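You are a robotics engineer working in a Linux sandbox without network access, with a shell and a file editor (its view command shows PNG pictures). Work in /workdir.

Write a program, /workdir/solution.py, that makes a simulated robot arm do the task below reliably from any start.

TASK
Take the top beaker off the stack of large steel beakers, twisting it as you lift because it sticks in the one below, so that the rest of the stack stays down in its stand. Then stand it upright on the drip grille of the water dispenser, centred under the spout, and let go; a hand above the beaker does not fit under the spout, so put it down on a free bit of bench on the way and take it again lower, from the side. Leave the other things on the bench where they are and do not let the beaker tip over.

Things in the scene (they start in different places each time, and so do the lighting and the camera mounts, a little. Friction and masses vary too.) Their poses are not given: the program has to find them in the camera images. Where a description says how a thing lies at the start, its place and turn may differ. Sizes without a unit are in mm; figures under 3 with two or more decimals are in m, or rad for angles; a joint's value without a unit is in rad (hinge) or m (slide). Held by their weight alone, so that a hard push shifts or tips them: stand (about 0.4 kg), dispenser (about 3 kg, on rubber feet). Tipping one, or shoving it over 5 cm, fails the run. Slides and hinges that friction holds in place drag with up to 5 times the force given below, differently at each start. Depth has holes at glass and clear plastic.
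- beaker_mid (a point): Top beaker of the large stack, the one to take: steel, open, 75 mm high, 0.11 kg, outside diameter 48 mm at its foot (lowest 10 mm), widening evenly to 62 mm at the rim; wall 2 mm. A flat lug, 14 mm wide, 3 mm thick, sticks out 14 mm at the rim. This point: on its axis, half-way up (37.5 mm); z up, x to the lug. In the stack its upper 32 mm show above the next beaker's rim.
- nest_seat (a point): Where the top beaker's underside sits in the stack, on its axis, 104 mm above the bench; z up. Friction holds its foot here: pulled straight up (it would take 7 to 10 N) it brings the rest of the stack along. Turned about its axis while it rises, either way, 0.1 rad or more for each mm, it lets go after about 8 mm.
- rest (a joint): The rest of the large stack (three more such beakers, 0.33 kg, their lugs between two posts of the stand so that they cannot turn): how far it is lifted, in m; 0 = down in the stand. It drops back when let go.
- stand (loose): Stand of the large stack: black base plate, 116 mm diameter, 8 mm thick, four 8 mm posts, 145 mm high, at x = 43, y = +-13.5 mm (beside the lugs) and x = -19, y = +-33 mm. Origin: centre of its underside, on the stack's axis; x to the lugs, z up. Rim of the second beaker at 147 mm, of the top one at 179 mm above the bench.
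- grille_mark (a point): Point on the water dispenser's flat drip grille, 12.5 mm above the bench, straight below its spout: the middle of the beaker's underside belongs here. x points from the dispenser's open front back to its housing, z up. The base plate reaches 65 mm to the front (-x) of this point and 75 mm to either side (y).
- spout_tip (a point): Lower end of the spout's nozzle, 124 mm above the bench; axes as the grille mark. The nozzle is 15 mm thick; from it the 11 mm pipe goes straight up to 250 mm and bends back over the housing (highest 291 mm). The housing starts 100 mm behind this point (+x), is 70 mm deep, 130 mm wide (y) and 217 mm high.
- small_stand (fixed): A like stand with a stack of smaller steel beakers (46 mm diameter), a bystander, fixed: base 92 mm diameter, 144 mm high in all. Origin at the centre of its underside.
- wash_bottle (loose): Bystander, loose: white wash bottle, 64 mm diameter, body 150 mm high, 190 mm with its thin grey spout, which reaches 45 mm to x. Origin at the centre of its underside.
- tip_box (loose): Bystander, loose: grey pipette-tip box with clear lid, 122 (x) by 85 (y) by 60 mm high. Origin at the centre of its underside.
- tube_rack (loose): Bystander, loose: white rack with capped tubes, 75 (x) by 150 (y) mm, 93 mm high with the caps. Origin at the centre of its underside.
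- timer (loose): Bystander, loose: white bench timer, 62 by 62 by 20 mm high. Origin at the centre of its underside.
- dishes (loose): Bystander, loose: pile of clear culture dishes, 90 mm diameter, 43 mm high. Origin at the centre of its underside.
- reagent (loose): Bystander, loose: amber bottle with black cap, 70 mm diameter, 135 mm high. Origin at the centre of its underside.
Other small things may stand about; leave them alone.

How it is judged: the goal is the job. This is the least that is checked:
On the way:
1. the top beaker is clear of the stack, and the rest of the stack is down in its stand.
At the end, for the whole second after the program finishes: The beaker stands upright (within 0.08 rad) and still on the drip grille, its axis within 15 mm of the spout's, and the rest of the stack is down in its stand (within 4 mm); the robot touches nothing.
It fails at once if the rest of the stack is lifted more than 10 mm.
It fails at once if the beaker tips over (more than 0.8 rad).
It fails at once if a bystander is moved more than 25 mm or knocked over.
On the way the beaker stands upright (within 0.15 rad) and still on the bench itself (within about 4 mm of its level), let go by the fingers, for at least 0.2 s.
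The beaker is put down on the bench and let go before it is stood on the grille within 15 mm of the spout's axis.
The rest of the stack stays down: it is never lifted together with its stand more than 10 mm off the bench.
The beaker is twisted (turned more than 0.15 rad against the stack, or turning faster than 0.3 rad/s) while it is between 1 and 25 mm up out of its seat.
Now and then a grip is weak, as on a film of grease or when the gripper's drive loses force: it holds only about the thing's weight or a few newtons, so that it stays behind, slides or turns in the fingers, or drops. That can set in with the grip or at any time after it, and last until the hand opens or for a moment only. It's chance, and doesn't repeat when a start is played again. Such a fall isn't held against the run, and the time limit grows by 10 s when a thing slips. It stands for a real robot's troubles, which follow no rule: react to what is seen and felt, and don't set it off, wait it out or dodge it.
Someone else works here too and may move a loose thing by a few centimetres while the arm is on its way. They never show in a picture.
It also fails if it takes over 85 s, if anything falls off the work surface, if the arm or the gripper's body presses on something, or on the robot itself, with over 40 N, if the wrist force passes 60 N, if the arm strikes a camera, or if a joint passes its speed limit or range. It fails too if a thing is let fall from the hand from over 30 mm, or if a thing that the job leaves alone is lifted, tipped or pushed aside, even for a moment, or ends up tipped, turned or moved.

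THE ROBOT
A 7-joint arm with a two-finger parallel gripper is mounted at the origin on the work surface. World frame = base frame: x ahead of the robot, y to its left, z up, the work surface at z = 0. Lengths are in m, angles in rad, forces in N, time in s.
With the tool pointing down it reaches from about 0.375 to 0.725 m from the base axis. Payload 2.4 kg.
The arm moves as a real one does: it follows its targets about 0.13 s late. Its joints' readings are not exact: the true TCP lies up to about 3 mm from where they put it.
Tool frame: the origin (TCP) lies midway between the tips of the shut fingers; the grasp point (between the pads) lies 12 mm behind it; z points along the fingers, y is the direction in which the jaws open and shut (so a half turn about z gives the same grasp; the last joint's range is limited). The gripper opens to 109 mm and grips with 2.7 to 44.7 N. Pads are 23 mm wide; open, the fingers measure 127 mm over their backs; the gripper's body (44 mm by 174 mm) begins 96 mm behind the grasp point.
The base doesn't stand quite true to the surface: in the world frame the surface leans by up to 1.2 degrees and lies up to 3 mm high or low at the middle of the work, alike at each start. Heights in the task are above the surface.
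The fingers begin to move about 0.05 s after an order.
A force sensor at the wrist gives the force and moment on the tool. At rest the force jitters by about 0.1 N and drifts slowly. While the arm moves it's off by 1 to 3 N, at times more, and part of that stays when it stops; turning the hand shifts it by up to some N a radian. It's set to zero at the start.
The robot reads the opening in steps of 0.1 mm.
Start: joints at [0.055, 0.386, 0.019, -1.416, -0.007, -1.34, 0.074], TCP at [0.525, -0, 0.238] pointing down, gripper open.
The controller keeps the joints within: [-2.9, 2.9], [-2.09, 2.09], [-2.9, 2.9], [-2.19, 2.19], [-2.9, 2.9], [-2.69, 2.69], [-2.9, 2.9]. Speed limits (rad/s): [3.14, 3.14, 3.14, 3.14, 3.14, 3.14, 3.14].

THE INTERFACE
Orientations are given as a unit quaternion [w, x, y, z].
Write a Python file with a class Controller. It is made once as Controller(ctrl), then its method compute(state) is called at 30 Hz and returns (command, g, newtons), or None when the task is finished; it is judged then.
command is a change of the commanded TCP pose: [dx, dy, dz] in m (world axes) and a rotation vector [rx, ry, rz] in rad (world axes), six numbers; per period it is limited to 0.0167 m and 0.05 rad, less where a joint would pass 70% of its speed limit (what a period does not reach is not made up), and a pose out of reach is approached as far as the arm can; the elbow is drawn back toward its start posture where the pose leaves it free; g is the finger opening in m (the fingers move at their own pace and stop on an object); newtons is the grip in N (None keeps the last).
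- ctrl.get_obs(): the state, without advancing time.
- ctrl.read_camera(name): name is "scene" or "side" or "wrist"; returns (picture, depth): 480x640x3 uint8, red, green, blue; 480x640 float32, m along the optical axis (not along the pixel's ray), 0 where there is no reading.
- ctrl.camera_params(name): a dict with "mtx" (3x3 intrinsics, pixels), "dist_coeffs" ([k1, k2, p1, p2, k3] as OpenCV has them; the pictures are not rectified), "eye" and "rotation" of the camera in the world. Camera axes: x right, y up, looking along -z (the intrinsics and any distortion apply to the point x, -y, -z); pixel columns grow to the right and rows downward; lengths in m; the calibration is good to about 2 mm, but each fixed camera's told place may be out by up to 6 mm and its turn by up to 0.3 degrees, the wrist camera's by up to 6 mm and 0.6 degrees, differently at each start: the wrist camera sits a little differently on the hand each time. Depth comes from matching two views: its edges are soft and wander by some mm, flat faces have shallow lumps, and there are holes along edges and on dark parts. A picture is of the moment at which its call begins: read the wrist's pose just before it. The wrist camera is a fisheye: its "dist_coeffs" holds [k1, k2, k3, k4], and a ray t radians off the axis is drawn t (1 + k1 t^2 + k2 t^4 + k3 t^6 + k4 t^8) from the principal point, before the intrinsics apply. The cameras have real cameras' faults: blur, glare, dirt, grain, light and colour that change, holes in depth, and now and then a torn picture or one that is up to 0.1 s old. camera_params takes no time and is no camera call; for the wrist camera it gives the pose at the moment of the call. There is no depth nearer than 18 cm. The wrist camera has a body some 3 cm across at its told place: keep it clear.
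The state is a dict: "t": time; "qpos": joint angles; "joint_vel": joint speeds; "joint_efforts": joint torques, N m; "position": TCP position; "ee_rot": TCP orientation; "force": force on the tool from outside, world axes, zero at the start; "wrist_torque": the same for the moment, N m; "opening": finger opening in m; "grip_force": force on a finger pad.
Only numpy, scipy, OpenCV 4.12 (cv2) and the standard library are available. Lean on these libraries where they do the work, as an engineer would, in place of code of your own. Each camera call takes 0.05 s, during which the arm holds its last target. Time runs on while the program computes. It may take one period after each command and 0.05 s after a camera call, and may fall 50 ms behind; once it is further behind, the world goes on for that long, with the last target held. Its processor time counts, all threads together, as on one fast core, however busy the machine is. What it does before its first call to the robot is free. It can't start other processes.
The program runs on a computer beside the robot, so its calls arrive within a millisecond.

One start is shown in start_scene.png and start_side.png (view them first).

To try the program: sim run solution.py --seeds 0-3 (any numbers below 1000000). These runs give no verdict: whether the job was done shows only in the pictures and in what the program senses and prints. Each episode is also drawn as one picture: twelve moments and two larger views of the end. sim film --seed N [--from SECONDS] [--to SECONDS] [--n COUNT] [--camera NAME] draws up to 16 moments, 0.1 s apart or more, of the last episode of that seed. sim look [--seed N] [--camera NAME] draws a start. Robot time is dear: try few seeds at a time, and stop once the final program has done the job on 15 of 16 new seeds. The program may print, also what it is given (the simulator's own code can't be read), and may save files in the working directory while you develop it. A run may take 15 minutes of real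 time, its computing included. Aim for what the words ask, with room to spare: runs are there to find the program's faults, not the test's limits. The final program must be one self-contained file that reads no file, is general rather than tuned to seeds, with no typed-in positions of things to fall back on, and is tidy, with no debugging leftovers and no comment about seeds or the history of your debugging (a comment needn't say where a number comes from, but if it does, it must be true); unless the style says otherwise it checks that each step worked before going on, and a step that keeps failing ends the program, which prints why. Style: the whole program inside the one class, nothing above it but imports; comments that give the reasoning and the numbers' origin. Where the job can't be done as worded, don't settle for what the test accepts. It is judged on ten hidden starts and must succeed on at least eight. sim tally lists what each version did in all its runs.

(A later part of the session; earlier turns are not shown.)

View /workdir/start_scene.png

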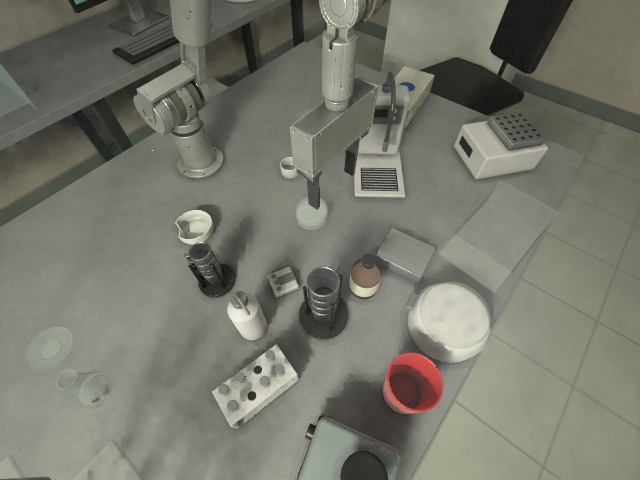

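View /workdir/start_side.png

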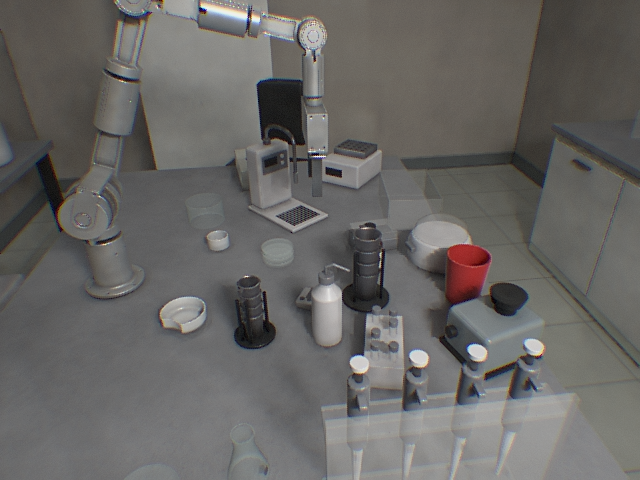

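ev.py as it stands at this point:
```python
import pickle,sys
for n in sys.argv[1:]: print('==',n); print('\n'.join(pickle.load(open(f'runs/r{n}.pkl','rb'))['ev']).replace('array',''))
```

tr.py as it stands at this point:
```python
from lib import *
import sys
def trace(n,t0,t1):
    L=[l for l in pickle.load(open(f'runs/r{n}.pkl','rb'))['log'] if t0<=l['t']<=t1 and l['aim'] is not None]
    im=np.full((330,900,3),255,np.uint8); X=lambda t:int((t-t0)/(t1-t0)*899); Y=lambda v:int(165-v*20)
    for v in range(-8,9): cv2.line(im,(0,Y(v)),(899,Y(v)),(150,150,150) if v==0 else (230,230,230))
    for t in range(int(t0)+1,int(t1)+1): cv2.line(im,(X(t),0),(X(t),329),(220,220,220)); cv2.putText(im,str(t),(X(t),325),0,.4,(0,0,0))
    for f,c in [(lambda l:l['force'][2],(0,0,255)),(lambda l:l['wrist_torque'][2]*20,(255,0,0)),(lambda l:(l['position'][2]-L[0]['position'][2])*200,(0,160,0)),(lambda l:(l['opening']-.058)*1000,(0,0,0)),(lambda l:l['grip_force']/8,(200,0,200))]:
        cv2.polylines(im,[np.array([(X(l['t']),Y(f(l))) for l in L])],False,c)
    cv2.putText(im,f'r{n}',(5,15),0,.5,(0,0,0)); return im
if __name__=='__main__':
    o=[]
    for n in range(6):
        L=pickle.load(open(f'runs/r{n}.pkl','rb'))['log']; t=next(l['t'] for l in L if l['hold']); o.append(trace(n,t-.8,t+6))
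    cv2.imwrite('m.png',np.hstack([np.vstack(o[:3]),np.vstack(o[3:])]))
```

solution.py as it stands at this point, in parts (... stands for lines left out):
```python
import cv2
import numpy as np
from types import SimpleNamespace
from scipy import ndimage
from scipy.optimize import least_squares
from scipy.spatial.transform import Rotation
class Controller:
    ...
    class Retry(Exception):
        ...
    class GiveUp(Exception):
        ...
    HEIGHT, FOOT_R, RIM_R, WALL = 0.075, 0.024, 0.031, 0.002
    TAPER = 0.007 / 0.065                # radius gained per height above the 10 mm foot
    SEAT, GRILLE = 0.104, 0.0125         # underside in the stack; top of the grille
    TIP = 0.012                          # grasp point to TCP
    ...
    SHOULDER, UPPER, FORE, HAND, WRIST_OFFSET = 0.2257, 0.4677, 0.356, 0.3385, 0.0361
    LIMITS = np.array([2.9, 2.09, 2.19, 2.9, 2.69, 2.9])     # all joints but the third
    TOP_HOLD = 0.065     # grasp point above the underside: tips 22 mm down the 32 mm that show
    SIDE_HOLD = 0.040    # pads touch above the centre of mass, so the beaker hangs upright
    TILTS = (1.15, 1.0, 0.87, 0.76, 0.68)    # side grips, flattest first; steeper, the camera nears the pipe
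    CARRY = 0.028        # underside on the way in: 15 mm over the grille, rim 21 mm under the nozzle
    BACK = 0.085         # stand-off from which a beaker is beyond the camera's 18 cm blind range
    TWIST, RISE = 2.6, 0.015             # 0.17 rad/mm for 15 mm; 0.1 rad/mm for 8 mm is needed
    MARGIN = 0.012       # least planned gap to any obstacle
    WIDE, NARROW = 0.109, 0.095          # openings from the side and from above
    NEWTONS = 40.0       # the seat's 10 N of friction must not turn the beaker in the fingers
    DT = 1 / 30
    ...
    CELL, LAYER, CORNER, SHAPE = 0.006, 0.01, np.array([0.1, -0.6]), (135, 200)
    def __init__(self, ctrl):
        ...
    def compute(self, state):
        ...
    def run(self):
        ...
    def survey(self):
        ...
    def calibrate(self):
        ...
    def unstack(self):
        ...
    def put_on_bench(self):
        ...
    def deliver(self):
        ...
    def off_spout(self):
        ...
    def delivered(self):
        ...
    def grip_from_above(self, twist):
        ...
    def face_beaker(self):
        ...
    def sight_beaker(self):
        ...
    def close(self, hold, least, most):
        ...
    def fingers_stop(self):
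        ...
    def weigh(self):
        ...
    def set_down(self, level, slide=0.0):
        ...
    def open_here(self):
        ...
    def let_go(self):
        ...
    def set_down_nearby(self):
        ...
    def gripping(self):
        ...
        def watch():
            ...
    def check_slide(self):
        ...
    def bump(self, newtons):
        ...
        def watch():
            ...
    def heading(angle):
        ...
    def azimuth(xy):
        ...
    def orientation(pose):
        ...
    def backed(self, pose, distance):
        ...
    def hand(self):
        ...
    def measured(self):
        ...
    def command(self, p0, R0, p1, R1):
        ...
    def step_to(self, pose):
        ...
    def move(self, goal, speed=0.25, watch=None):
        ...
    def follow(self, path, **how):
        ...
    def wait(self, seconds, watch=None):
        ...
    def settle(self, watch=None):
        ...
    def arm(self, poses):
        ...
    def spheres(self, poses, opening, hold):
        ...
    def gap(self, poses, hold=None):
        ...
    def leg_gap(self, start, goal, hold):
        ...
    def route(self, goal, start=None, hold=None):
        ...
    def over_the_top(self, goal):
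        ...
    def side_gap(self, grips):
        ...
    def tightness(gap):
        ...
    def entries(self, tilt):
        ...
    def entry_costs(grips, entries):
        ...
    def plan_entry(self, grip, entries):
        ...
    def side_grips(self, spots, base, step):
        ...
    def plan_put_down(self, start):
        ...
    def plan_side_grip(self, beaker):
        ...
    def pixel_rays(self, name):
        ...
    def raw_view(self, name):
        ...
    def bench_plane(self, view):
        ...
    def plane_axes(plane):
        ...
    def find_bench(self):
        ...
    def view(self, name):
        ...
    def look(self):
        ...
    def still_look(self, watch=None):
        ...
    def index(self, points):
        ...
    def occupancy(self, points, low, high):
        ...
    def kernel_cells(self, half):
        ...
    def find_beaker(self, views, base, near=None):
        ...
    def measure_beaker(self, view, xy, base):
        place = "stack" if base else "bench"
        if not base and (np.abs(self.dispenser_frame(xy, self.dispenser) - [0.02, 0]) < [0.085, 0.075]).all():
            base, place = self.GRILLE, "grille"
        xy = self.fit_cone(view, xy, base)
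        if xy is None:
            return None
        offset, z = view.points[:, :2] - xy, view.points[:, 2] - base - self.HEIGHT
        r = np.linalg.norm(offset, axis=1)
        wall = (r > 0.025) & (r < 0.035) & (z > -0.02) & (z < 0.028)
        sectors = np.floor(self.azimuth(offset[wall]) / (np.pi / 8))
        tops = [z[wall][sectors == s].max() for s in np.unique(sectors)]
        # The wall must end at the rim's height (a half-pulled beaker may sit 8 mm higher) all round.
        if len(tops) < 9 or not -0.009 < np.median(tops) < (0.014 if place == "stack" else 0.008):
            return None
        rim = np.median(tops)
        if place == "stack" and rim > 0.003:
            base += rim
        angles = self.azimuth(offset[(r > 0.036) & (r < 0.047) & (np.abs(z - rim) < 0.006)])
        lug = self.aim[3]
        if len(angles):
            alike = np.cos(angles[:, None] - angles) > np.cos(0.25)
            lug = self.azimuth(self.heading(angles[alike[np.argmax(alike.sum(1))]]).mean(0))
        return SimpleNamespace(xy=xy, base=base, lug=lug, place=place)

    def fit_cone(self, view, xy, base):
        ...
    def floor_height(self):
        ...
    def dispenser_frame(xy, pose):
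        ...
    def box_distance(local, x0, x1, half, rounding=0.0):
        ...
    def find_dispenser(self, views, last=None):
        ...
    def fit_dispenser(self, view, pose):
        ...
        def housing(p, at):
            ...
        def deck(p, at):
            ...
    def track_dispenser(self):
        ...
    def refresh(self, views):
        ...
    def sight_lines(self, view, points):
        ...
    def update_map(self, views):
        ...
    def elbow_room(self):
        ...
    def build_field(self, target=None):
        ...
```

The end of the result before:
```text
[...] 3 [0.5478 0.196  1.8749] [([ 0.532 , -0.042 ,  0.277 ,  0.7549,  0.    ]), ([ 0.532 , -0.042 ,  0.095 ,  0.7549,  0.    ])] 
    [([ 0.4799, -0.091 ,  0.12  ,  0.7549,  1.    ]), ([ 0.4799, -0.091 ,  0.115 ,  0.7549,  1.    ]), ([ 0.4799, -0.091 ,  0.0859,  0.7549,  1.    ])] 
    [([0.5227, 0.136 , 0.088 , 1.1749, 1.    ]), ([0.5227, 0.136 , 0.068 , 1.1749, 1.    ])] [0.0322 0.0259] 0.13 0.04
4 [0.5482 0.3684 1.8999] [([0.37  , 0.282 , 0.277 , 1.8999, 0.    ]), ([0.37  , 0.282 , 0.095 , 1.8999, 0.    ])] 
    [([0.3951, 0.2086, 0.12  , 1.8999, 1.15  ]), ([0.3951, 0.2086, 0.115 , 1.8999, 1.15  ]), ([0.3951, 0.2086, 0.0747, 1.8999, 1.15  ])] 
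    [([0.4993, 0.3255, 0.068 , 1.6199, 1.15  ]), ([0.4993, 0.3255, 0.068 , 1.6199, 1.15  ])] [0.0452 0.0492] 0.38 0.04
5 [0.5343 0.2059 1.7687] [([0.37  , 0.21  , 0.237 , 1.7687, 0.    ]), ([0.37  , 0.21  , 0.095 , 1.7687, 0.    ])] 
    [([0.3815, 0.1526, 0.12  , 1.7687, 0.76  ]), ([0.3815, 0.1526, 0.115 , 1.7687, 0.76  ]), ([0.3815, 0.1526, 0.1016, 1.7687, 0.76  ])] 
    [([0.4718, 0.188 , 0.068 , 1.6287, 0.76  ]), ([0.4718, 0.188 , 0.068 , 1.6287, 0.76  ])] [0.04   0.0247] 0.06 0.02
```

```bash
cd /workdir; python3 - <<'E'
s=open('solution.py').read()
def rep(a,b):
    global s
    assert s.count(a)==1,(a,s.count(a)); s=s.replace(a,b)
rep("(z > -0.02) & (z < 0.028)","(z > -0.02) & (z < 0.09)")
rep("""        # The wall must end at the rim's height (a half-pulled beaker may sit 8 mm higher) all round.
""","""        # The wall must end at the rim's height all round (a half-pulled beaker may sit 8 mm higher).
""")
open('solution.py','w').write(s)
E
cat solution.py wrap.py > dev.py; sim run dev.py --seeds 4,7,8,9,10,11,12,13
```

```text
seed 4: ran (39.34 s, 1.81 s of it while the program computed)
  peaks (forces smoothed over 0.04 s; joint_speed as a share of its limit): {'wrist_N': 12.24, 'joint_speed': 0.48}
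  printed:
    Done: the beaker stands on the grille, 1.1 mm from the spout's axis
    saved 8
seed 7: ran (38.76 s, 1.71 s of it while the program computed)
  peaks (forces smoothed over 0.04 s; joint_speed as a share of its limit): {'wrist_N': 6.77, 'joint_speed': 0.42}
  printed:
    Done: the beaker stands on the grille, 2.6 mm from the spout's axis
    saved 7
seed 8: ran (42.63 s, 2.06 s of it while the program computed)
  peaks (forces smoothed over 0.04 s; joint_speed as a share of its limit): {'wrist_N': 6.79, 'joint_speed': 0.47}; upsets: ['dispenser was moved 16 mm at 31.9 s']
  printed:
    Done: the beaker stands on the grille, 1.5 mm from the spout's axis
    saved 9
seed 9: ran (40.42 s, 1.7 s of it while the program computed)
  peaks (forces smoothed over 0.04 s; joint_speed as a share of its limit): {'wrist_N': 11.54, 'joint_speed': 0.41}; upsets: ['dispenser was moved 22 mm at 21.9 s']
  printed:
    Done: the beaker stands on the grille, 0.6 mm from the spout's axis
    saved 6
seed 10: ran (37.97 s, 1.68 s of it while the program computed)
  peaks (forces smoothed over 0.04 s; joint_speed as a share of its limit): {'wrist_N': 7.59, 'joint_speed': 0.51}
  printed:
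    Done: the beaker stands on the grille, 0.4 mm from the spout's axis
    saved 10
seed 11: ran (39.15 s, 1.73 s of it while the program computed)
  peaks (forces smoothed over 0.04 s; joint_speed as a share of its limit): {'wrist_N': 6.29, 'joint_speed': 0.51}
  printed:
    Done: the beaker stands on the grille, 1.4 mm from the spout's axis
    saved 11
seed 12: ran (36.89 s, 1.74 s of it while the program computed)
  peaks (forces smoothed over 0.04 s; joint_speed as a share of its limit): {'wrist_N': 6.85, 'joint_speed': 0.43}
  printed:
    Done: the beaker stands on the grille, 1.7 mm from the spout's axis
    saved 12
seed 13: ran (39.68 s, 1.69 s of it while the program computed)
  peaks (forces smoothed over 0.04 s; joint_speed as a share of its limit): {'wrist_N': 5.69, 'joint_speed': 0.48}; upsets: ['dispenser was moved 32 mm at 19.2 s']
  printed:
    Done: the beaker stands on the grille, 0.7 mm from the spout's axis
    saved 13
seed 4 drawn, picture: /workdir/pics/film_18_4.png
seed 7 drawn, picture: /workdir/pics/film_18_7.png
seed 8 drawn, picture: /workdir/pics/film_18_8.png
seed 9 drawn, picture: /workdir/pics/film_18_9.png
seed 10 drawn, picture: /workdir/pics/film_18_10.png
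seed 11 drawn, picture: /workdir/pics/film_18_11.png
seed 12 drawn, picture: /workdir/pics/film_18_12.png
seed 13 drawn, picture: /workdir/pics/film_18_13.png
8 run
```

View /workdir/pics/film_18_4.png

```bash
cd /workdir; python3 ev.py 8 9 | cut -c1-120; python3 -c "
from tr import *
o=[]
for n in (8,6):
    L=pickle.load(open(f'runs/r{n}.pkl','rb'))['log']; o.append(np.hstack([trace(n,8,22),trace(n,22,38)]))
cv2.imwrite('m.png',np.vstack(o))
for n in range(6,14):
    L=pickle.load(open(f'runs/r{n}.pkl','rb'))['log']; l=max(L,key=lambda l:np.linalg.norm(l['force'])); print(n,l['t'],l['force'],l['aim'],l['hold'])
"; sim film --seed 4 --from 24 --to 39 --n 12 --camera side
```

View /workdir/m.png

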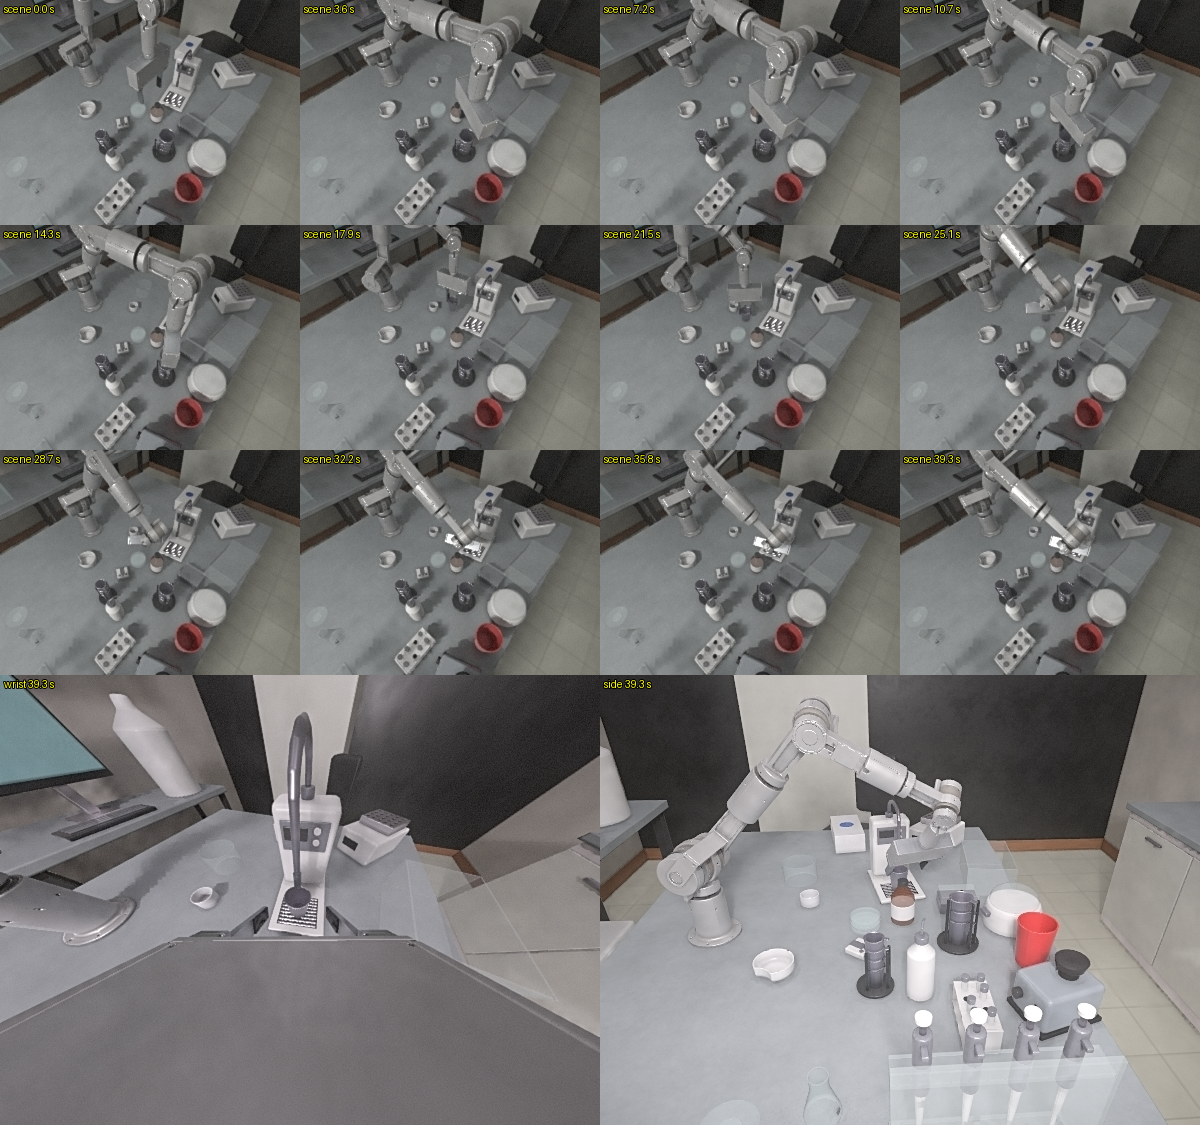

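```text
== 8
0.72 disp [0.5377 0.2059 1.7719]
0.72 beaker 0.104 3 (([ 0.688 , -0.0874]), 0.104, -2.08, 'stack')
0.78 map
0.78 move [0.5777 0.0099 0.29   1.1172 0.    ] F [ 0.1113 -0.0236  0.0125] op 0.1089 gf 0.0
2.40 map
2.40 move [ 0.688  -0.0874  0.24    1.0737  0.    ] F [ 2.5434 -0.644   0.0415] op 0.1089 gf 0.0
3.78 map
3.83 beaker 0.104 1 (([ 0.6876, -0.0865]), 0.104, -2.08, 'stack')
3.83 move [ 0.6876 -0.0865  0.24   -1.3252  0.    ] F [ 3.1127 -0.7588 -0.1059] op 0.1089 gf 0.0
6.45 map
6.50 beaker 0.104 1 (([ 0.6839, -0.0911]), 0.104, -2.04, 'stack')
6.50 move [ 0.6839 -0.0911  0.211  -2.0393  0.    ] F [0.4054 3.1412 0.1854] op 0.1089 gf 0.0
8.05 beaker 0.104 1 (([ 0.6851, -0.088 ]), 0.104, -2.05, 'stack')
8.05 move [ 0.6851 -0.088   0.169  -2.0393  0.    ] F [ 2.0932  4.8123 -0.0313] op 0.0950 gf 0.0
10.28 floor -0.06628665060394537
10.28 move [ 0.6851 -0.088   0.184   0.5607  0.    ] F [ 2.9131  4.0287 -0.2678] op 0.0604 gf 39.7
12.87 floor -0.06665263713937908
12.87 move [ 0.6851 -0.088   0.189   0.5607  0.    ] F [ 1.6819 -0.5716 -0.997 ] op 0.0604 gf 39.7
13.62 disp [0.5342 0.2059 1.7696]
13.72 map
13.87 floor -0.0662366711817664
13.93 move [ 0.6851 -0.088   0.237   0.5607  0.    ] F [ 1.4434 -0.6302 -0.8116] op 0.0604 gf 39.7
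14.43 move [ 0.6851 -0.088   0.237   0.5607  0.    ] F [ 1.871  -1.4385  0.0724] op 0.0604 gf 39.7
14.43 move [0.37   0.21   0.237  1.7696 0.    ] F [ 1.871  -1.4385  0.0724] op 0.0604 gf 39.7
16.49 move [0.37   0.21   0.095  1.7696 0.    ] F [ 3.7995 -0.7545 -0.3711] op 0.0604 gf 39.7
17.84 disp [0.5385 0.2104 1.7762]
17.95 map
18.11 move [0.37   0.21   0.095  1.7696 0.    ] F [ 4.6052  0.0343 -0.8476] op 0.0604 gf 39.7
18.11 move [0.37   0.21   0.095  1.7696 0.    ] F [ 4.6052  0.0343 -0.8476] op 0.0604 gf 39.7
18.11 move [0.37   0.138  0.095  2.3362 0.    ] F [ 4.6052  0.0343 -0.8476] op 0.0604 gf 39.7
18.88 move [0.37   0.138  0.095  2.3362 0.    ] F [ 4.8151  0.2753 -0.6299] op 0.0604 gf 39.7
19.32 disp [0.5378 0.2101 1.775 ]
19.43 map
19.52 move [0.37   0.138  0.075  2.3362 0.    ] F [ 5.2947  1.2671 -1.2326] op 0.0604 gf 39.7
20.29 move [0.37   0.138  0.057  2.3362 0.    ] F [ 4.9865  0.8632 -0.6865] op 0.0604 gf 39.7
21.66   stop the hand touched something [0.37   0.138  0.0636 2.3362 0.    ]
22.46 move [0.37   0.138  0.1186 2.3362 0.    ] F [4.951  1.5458 0.1194] op 0.0950 gf 0.0
23.68 disp [0.5378 0.2099 1.776 ]
23.77 map
23.88 beaker 0.0 3 (([0.3688, 0.1379]), 0.0, 2.32, 'bench')
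23.98 move [0.37   0.138  0.1186 2.3362 0.    ] F [ 4.7781  0.9333 -0.0134] op 0.0950 gf 0.0
23.98 move [0.4094 0.0957 0.1186 2.336  0.76  ] F [ 4.7781  0.9333 -0.0134] op 0.0950 gf 0.0
25.25 move [0.4094 0.0957 0.115  2.336  0.76  ] F [ 5.152   1.1458 -2.0142] op 0.1089 gf 0.0
25.58 move [0.4094 0.0957 0.1016 2.336  0.76  ] F [ 5.0842  0.8103 -1.9311] op 0.1089 gf 0.0
26.63 beaker 0.0 1 (([0.3647, 0.1395]), 0.0, 2.31, 'bench')
26.63 move [0.3647 0.1395 0.04   2.336  0.76  ] F [ 5.17    0.8144 -1.8592] op 0.1089 gf 0.0
29.10 move [0.3647 0.1395 0.068  2.336  0.76  ] F [ 5.0799  0.9494 -0.93  ] op 0.0572 gf 39.5
29.87 move [0.3647 0.1395 0.068  2.336  0.76  ] F [ 5.4163  0.5418 -2.1464] op 0.0572 gf 39.5
29.87 move [0.4829 0.175  0.068  1.916  0.76  ] F [ 5.4163  0.5418 -2.1464] op 0.0572 gf 39.5
31.00 move [0.4829 0.175  0.068  1.916  0.76  ] F [ 4.4426 -0.304  -3.3479] op 0.0572 gf 39.6
31.45 disp [0.5353 0.2112 1.7654]
31.57 map
31.66 move [0.5353 0.2112 0.068  1.916  0.76  ] F [ 4.5787 -0.4024 -2.8923] op 0.0572 gf 39.6
33.54 disp [0.5352 0.2108 1.7695]
33.54 move [0.5353 0.2112 0.0625 1.916  0.76  ] F [ 4.6041 -0.4047 -3.1136] op 0.0572 gf 39.6
34.21 move [0.5353 0.2112 0.0445 1.916  0.76  ] F [ 4.6539 -0.2923 -2.7994] op 0.0572 gf 39.6
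35.44   stop the hand touched something [0.5353 0.2112 0.0527 1.916  0.76  ]
36.38 move [0.5551 0.1561 0.1143 1.916  0.76  ] F [ 4.6827 -0.021  -1.6684] op 0.1089 gf 0.0
37.86 disp [0.5352 0.21   1.7675]
37.97 map
38.04 beaker 0.0 3 (([0.5341, 0.2098]), 0.0125, 1.92, 'grille')
38.04 shift [-0.0027 -0.0017  0.    ]
== 9
0.73 disp [0.5685 0.305  2.2582]
0.73 beaker 0.104 3 (([ 0.4449, -0.3799]), 0.104, -0.91, 'stack')
0.79 map
0.79 move [0.5864 0.1269 0.29   1.313  0.    ] F [-0.008  -0.0006 -0.0486] op 0.1089 gf 0.0
2.58 map
2.58 move [ 0.4449 -0.3799  0.24    0.4933  0.    ] F [ 5.3508  0.7926 -0.2735] op 0.1089 gf 0.0
5.46 map
5.51 beaker 0.104 1 (([ 0.4437, -0.3806]), 0.104, -0.89, 'stack')
5.51 move [ 0.4437 -0.3806  0.24   -1.9091  0.    ] F [ 2.065  -0.4178 -0.0141] op 0.1089 gf 0.0
8.12 map
8.18 beaker 0.104 1 (([ 0.4461, -0.3819]), 0.104, -0.93, 'stack')
8.18 move [ 0.4461 -0.3819  0.211  -0.9341  0.    ] F [0.0455 6.7244 0.178 ] op 0.1089 gf 0.0
9.93 beaker 0.104 1 (([ 0.4447, -0.3814]), 0.104, -0.91, 'stack')
9.93 move [ 0.4447 -0.3814  0.169  -0.9341  0.    ] F [-1.6806  3.3731  0.036 ] op 0.0950 gf 0.0
12.16 floor -0.05976145551323139
12.16 move [ 0.4447 -0.3814  0.184   1.6659  0.    ] F [-1.5161  3.2249 -1.9583] op 0.0604 gf 39.8
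14.74 floor -0.06013661764418257
14.74 move [ 0.4447 -0.3814  0.189   1.6659  0.    ] F [ 6.0109  1.5129 -1.2552] op 0.0604 gf 39.8
15.49 disp [0.5751 0.3026 2.2465]
15.58 map
15.72 floor -0.05965627458234629
15.95 move [ 0.4447 -0.3814  0.237   1.6659  0.    ] F [ 5.7281  1.8435 -1.0899] op 0.0604 gf 39.8
16.45 move [ 0.4447 -0.3814  0.257   1.6659  0.    ] F [ 5.927   1.8079 -1.0854] op 0.0604 gf 39.8
16.85 move [0.388  0.21   0.257  1.6865 0.    ] F [ 5.8263  1.5148 -1.1687] op 0.0604 gf 39.8
19.55 move [0.388  0.21   0.095  1.6865 0.    ] F [ 6.0313  2.6029 -1.944 ] op 0.0604 gf 39.8
21.02 disp [0.569  0.3052 2.2601]
21.09 map
21.18 move [0.388  0.21   0.075  1.6865 0.    ] F [ 5.81    1.7614 -1.1797] op 0.0604 gf 39.8
21.94 move [0.388  0.21   0.057  1.6865 0.    ] F [ 5.6407  1.298  -0.8051] op 0.0604 gf 39.8
23.04   stop the hand touched something [0.388  0.21   0.0668 1.6865 0.    ]
23.84 move [0.388  0.21   0.1218 1.6865 0.    ] F [ 5.7515  1.5345 -0.0301] op 0.0950 gf 0.0
25.11 disp [0.569  0.3049 2.261 ]
25.17 map
25.25 beaker 0.0 3 (([0.3877, 0.2086]), 0.0, 1.7, 'bench')
25.36 move [0.388  0.21   0.1218 1.6865 0.    ] F [ 5.97    1.6715 -0.0804] op 0.0950 gf 0.0
25.36 move [0.397  0.1377 0.1218 1.701  1.    ] F [ 5.97    1.6715 -0.0804] op 0.0950 gf 0.0
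26.93 move [0.397  0.1377 0.115  1.701  1.    ] F [ 5.7375  0.9806 -2.7215] op 0.1089 gf 0.0
27.26 move [0.397  0.1377 0.0859 1.701  1.    ] F [ 6.0695  1.6896 -2.5923] op 0.1089 gf 0.0
28.38 beaker 0.0 1 (([0.3876, 0.2087]), 0.0, 1.68, 'bench')
28.38 move [0.3876 0.2087 0.04   1.701  1.    ] F [ 5.949   1.3635 -2.3902] op 0.1089 gf 0.0
30.81 move [0.3876 0.2087 0.068  1.701  1.    ] F [ 5.9276  1.4436 -2.4655] op 0.0551 gf 39.6
31.57 move [0.3876 0.2087 0.068  1.701  1.    ] F [ 6.6105  1.3867 -3.8188] op 0.0551 gf 39.7
31.57 move [0.5485 0.2432 0.068  1.701  1.    ] F [ 6.6105  1.3867 -3.8188] op 0.0551 gf 39.7
32.98 move [0.5485 0.2432 0.068  1.701  1.    ] F [ 6.2963  1.3897 -3.7967] op 0.0551 gf 39.7
33.42 disp [0.5789 0.3177 2.2523]
33.56 map
33.66 move [0.5485 0.2432 0.068  1.701  1.    ] F [ 5.8777  1.2142 -4.0081] op 0.0551 gf 39.7
33.66 move [0.5579 0.2562 0.068  1.6923 1.    ] F [ 5.8777  1.2142 -4.0081] op 0.0551 gf 39.7
34.09 move [0.5579 0.2562 0.068  1.6923 1.    ] F [ 5.7116  1.3482 -3.7987] op 0.0551 gf 39.7
34.54 disp [0.5788 0.3176 2.2519]
34.67 map
34.76 move [0.5788 0.3176 0.068  1.6923 1.    ] F [ 5.7866  1.5683 -3.8953] op 0.0551 gf 39.7
36.67 disp [0.5782 0.3181 2.2492]
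36.67 move [0.5788 0.3176 0.0625 1.6923 1.    ] F [ 5.7945  1.3689 -4.1629] op 0.0551 gf 39.7
37.34 move [0.5788 0.3176 0.0445 1.6923 1.    ] F [ 6.006   1.2804 -4.0272] op 0.0551 gf 39.7
38.61   stop the hand touched something [0.5788 0.3176 0.0523 1.6923 1.    ]
39.54 move [0.5875 0.2466 0.0982 1.6923 1.    ] F [ 5.9323  1.454  -2.6783] op 0.1089 gf 0.0
41.08 disp [0.5787 0.3172 2.2449]
41.16 map
41.27 beaker 0.0 3 (([0.5798, 0.3182]), 0.0125, 1.72, 'grille')
41.27 shift [0.0003 0.0014 0.    ]
6 22.2583 [-2.4301  3.4631 12.3947] [0.388  0.174  0.0624 1.9608 0.    ] 0.065
7 34.85 [-2.9786 -2.5874  7.5871] [0.4589 0.31   0.0515 1.5942 0.87  ] 0.04
8 21.5917 [ 3.7305  1.7288 13.9579] [0.37   0.138  0.0628 2.3362 0.    ] 0.065
9 22.975 [5.1288 1.8729 8.1538] [0.388  0.21   0.066  1.6865 0.    ] 0.065
10 19.6417 [ 0.8801 -1.4192  8.2999] [0.406  0.282  0.0628 1.5382 0.    ] 0.065
11 21.0333 [0.8763 1.2851 7.6355] [0.424  0.156  0.066  1.4378 0.    ] 0.065
12 19.3 [ 0.3052 -1.1018  6.735 ] [0.514  0.066  0.0636 1.2749 0.    ] 0.065
13 31.6083 [ 2.7067 -5.8225 -4.597 ] [0.4757 0.1915 0.068  1.6122 0.87  ] 0.04
picture: /workdir/pics/part_0_4.png
```

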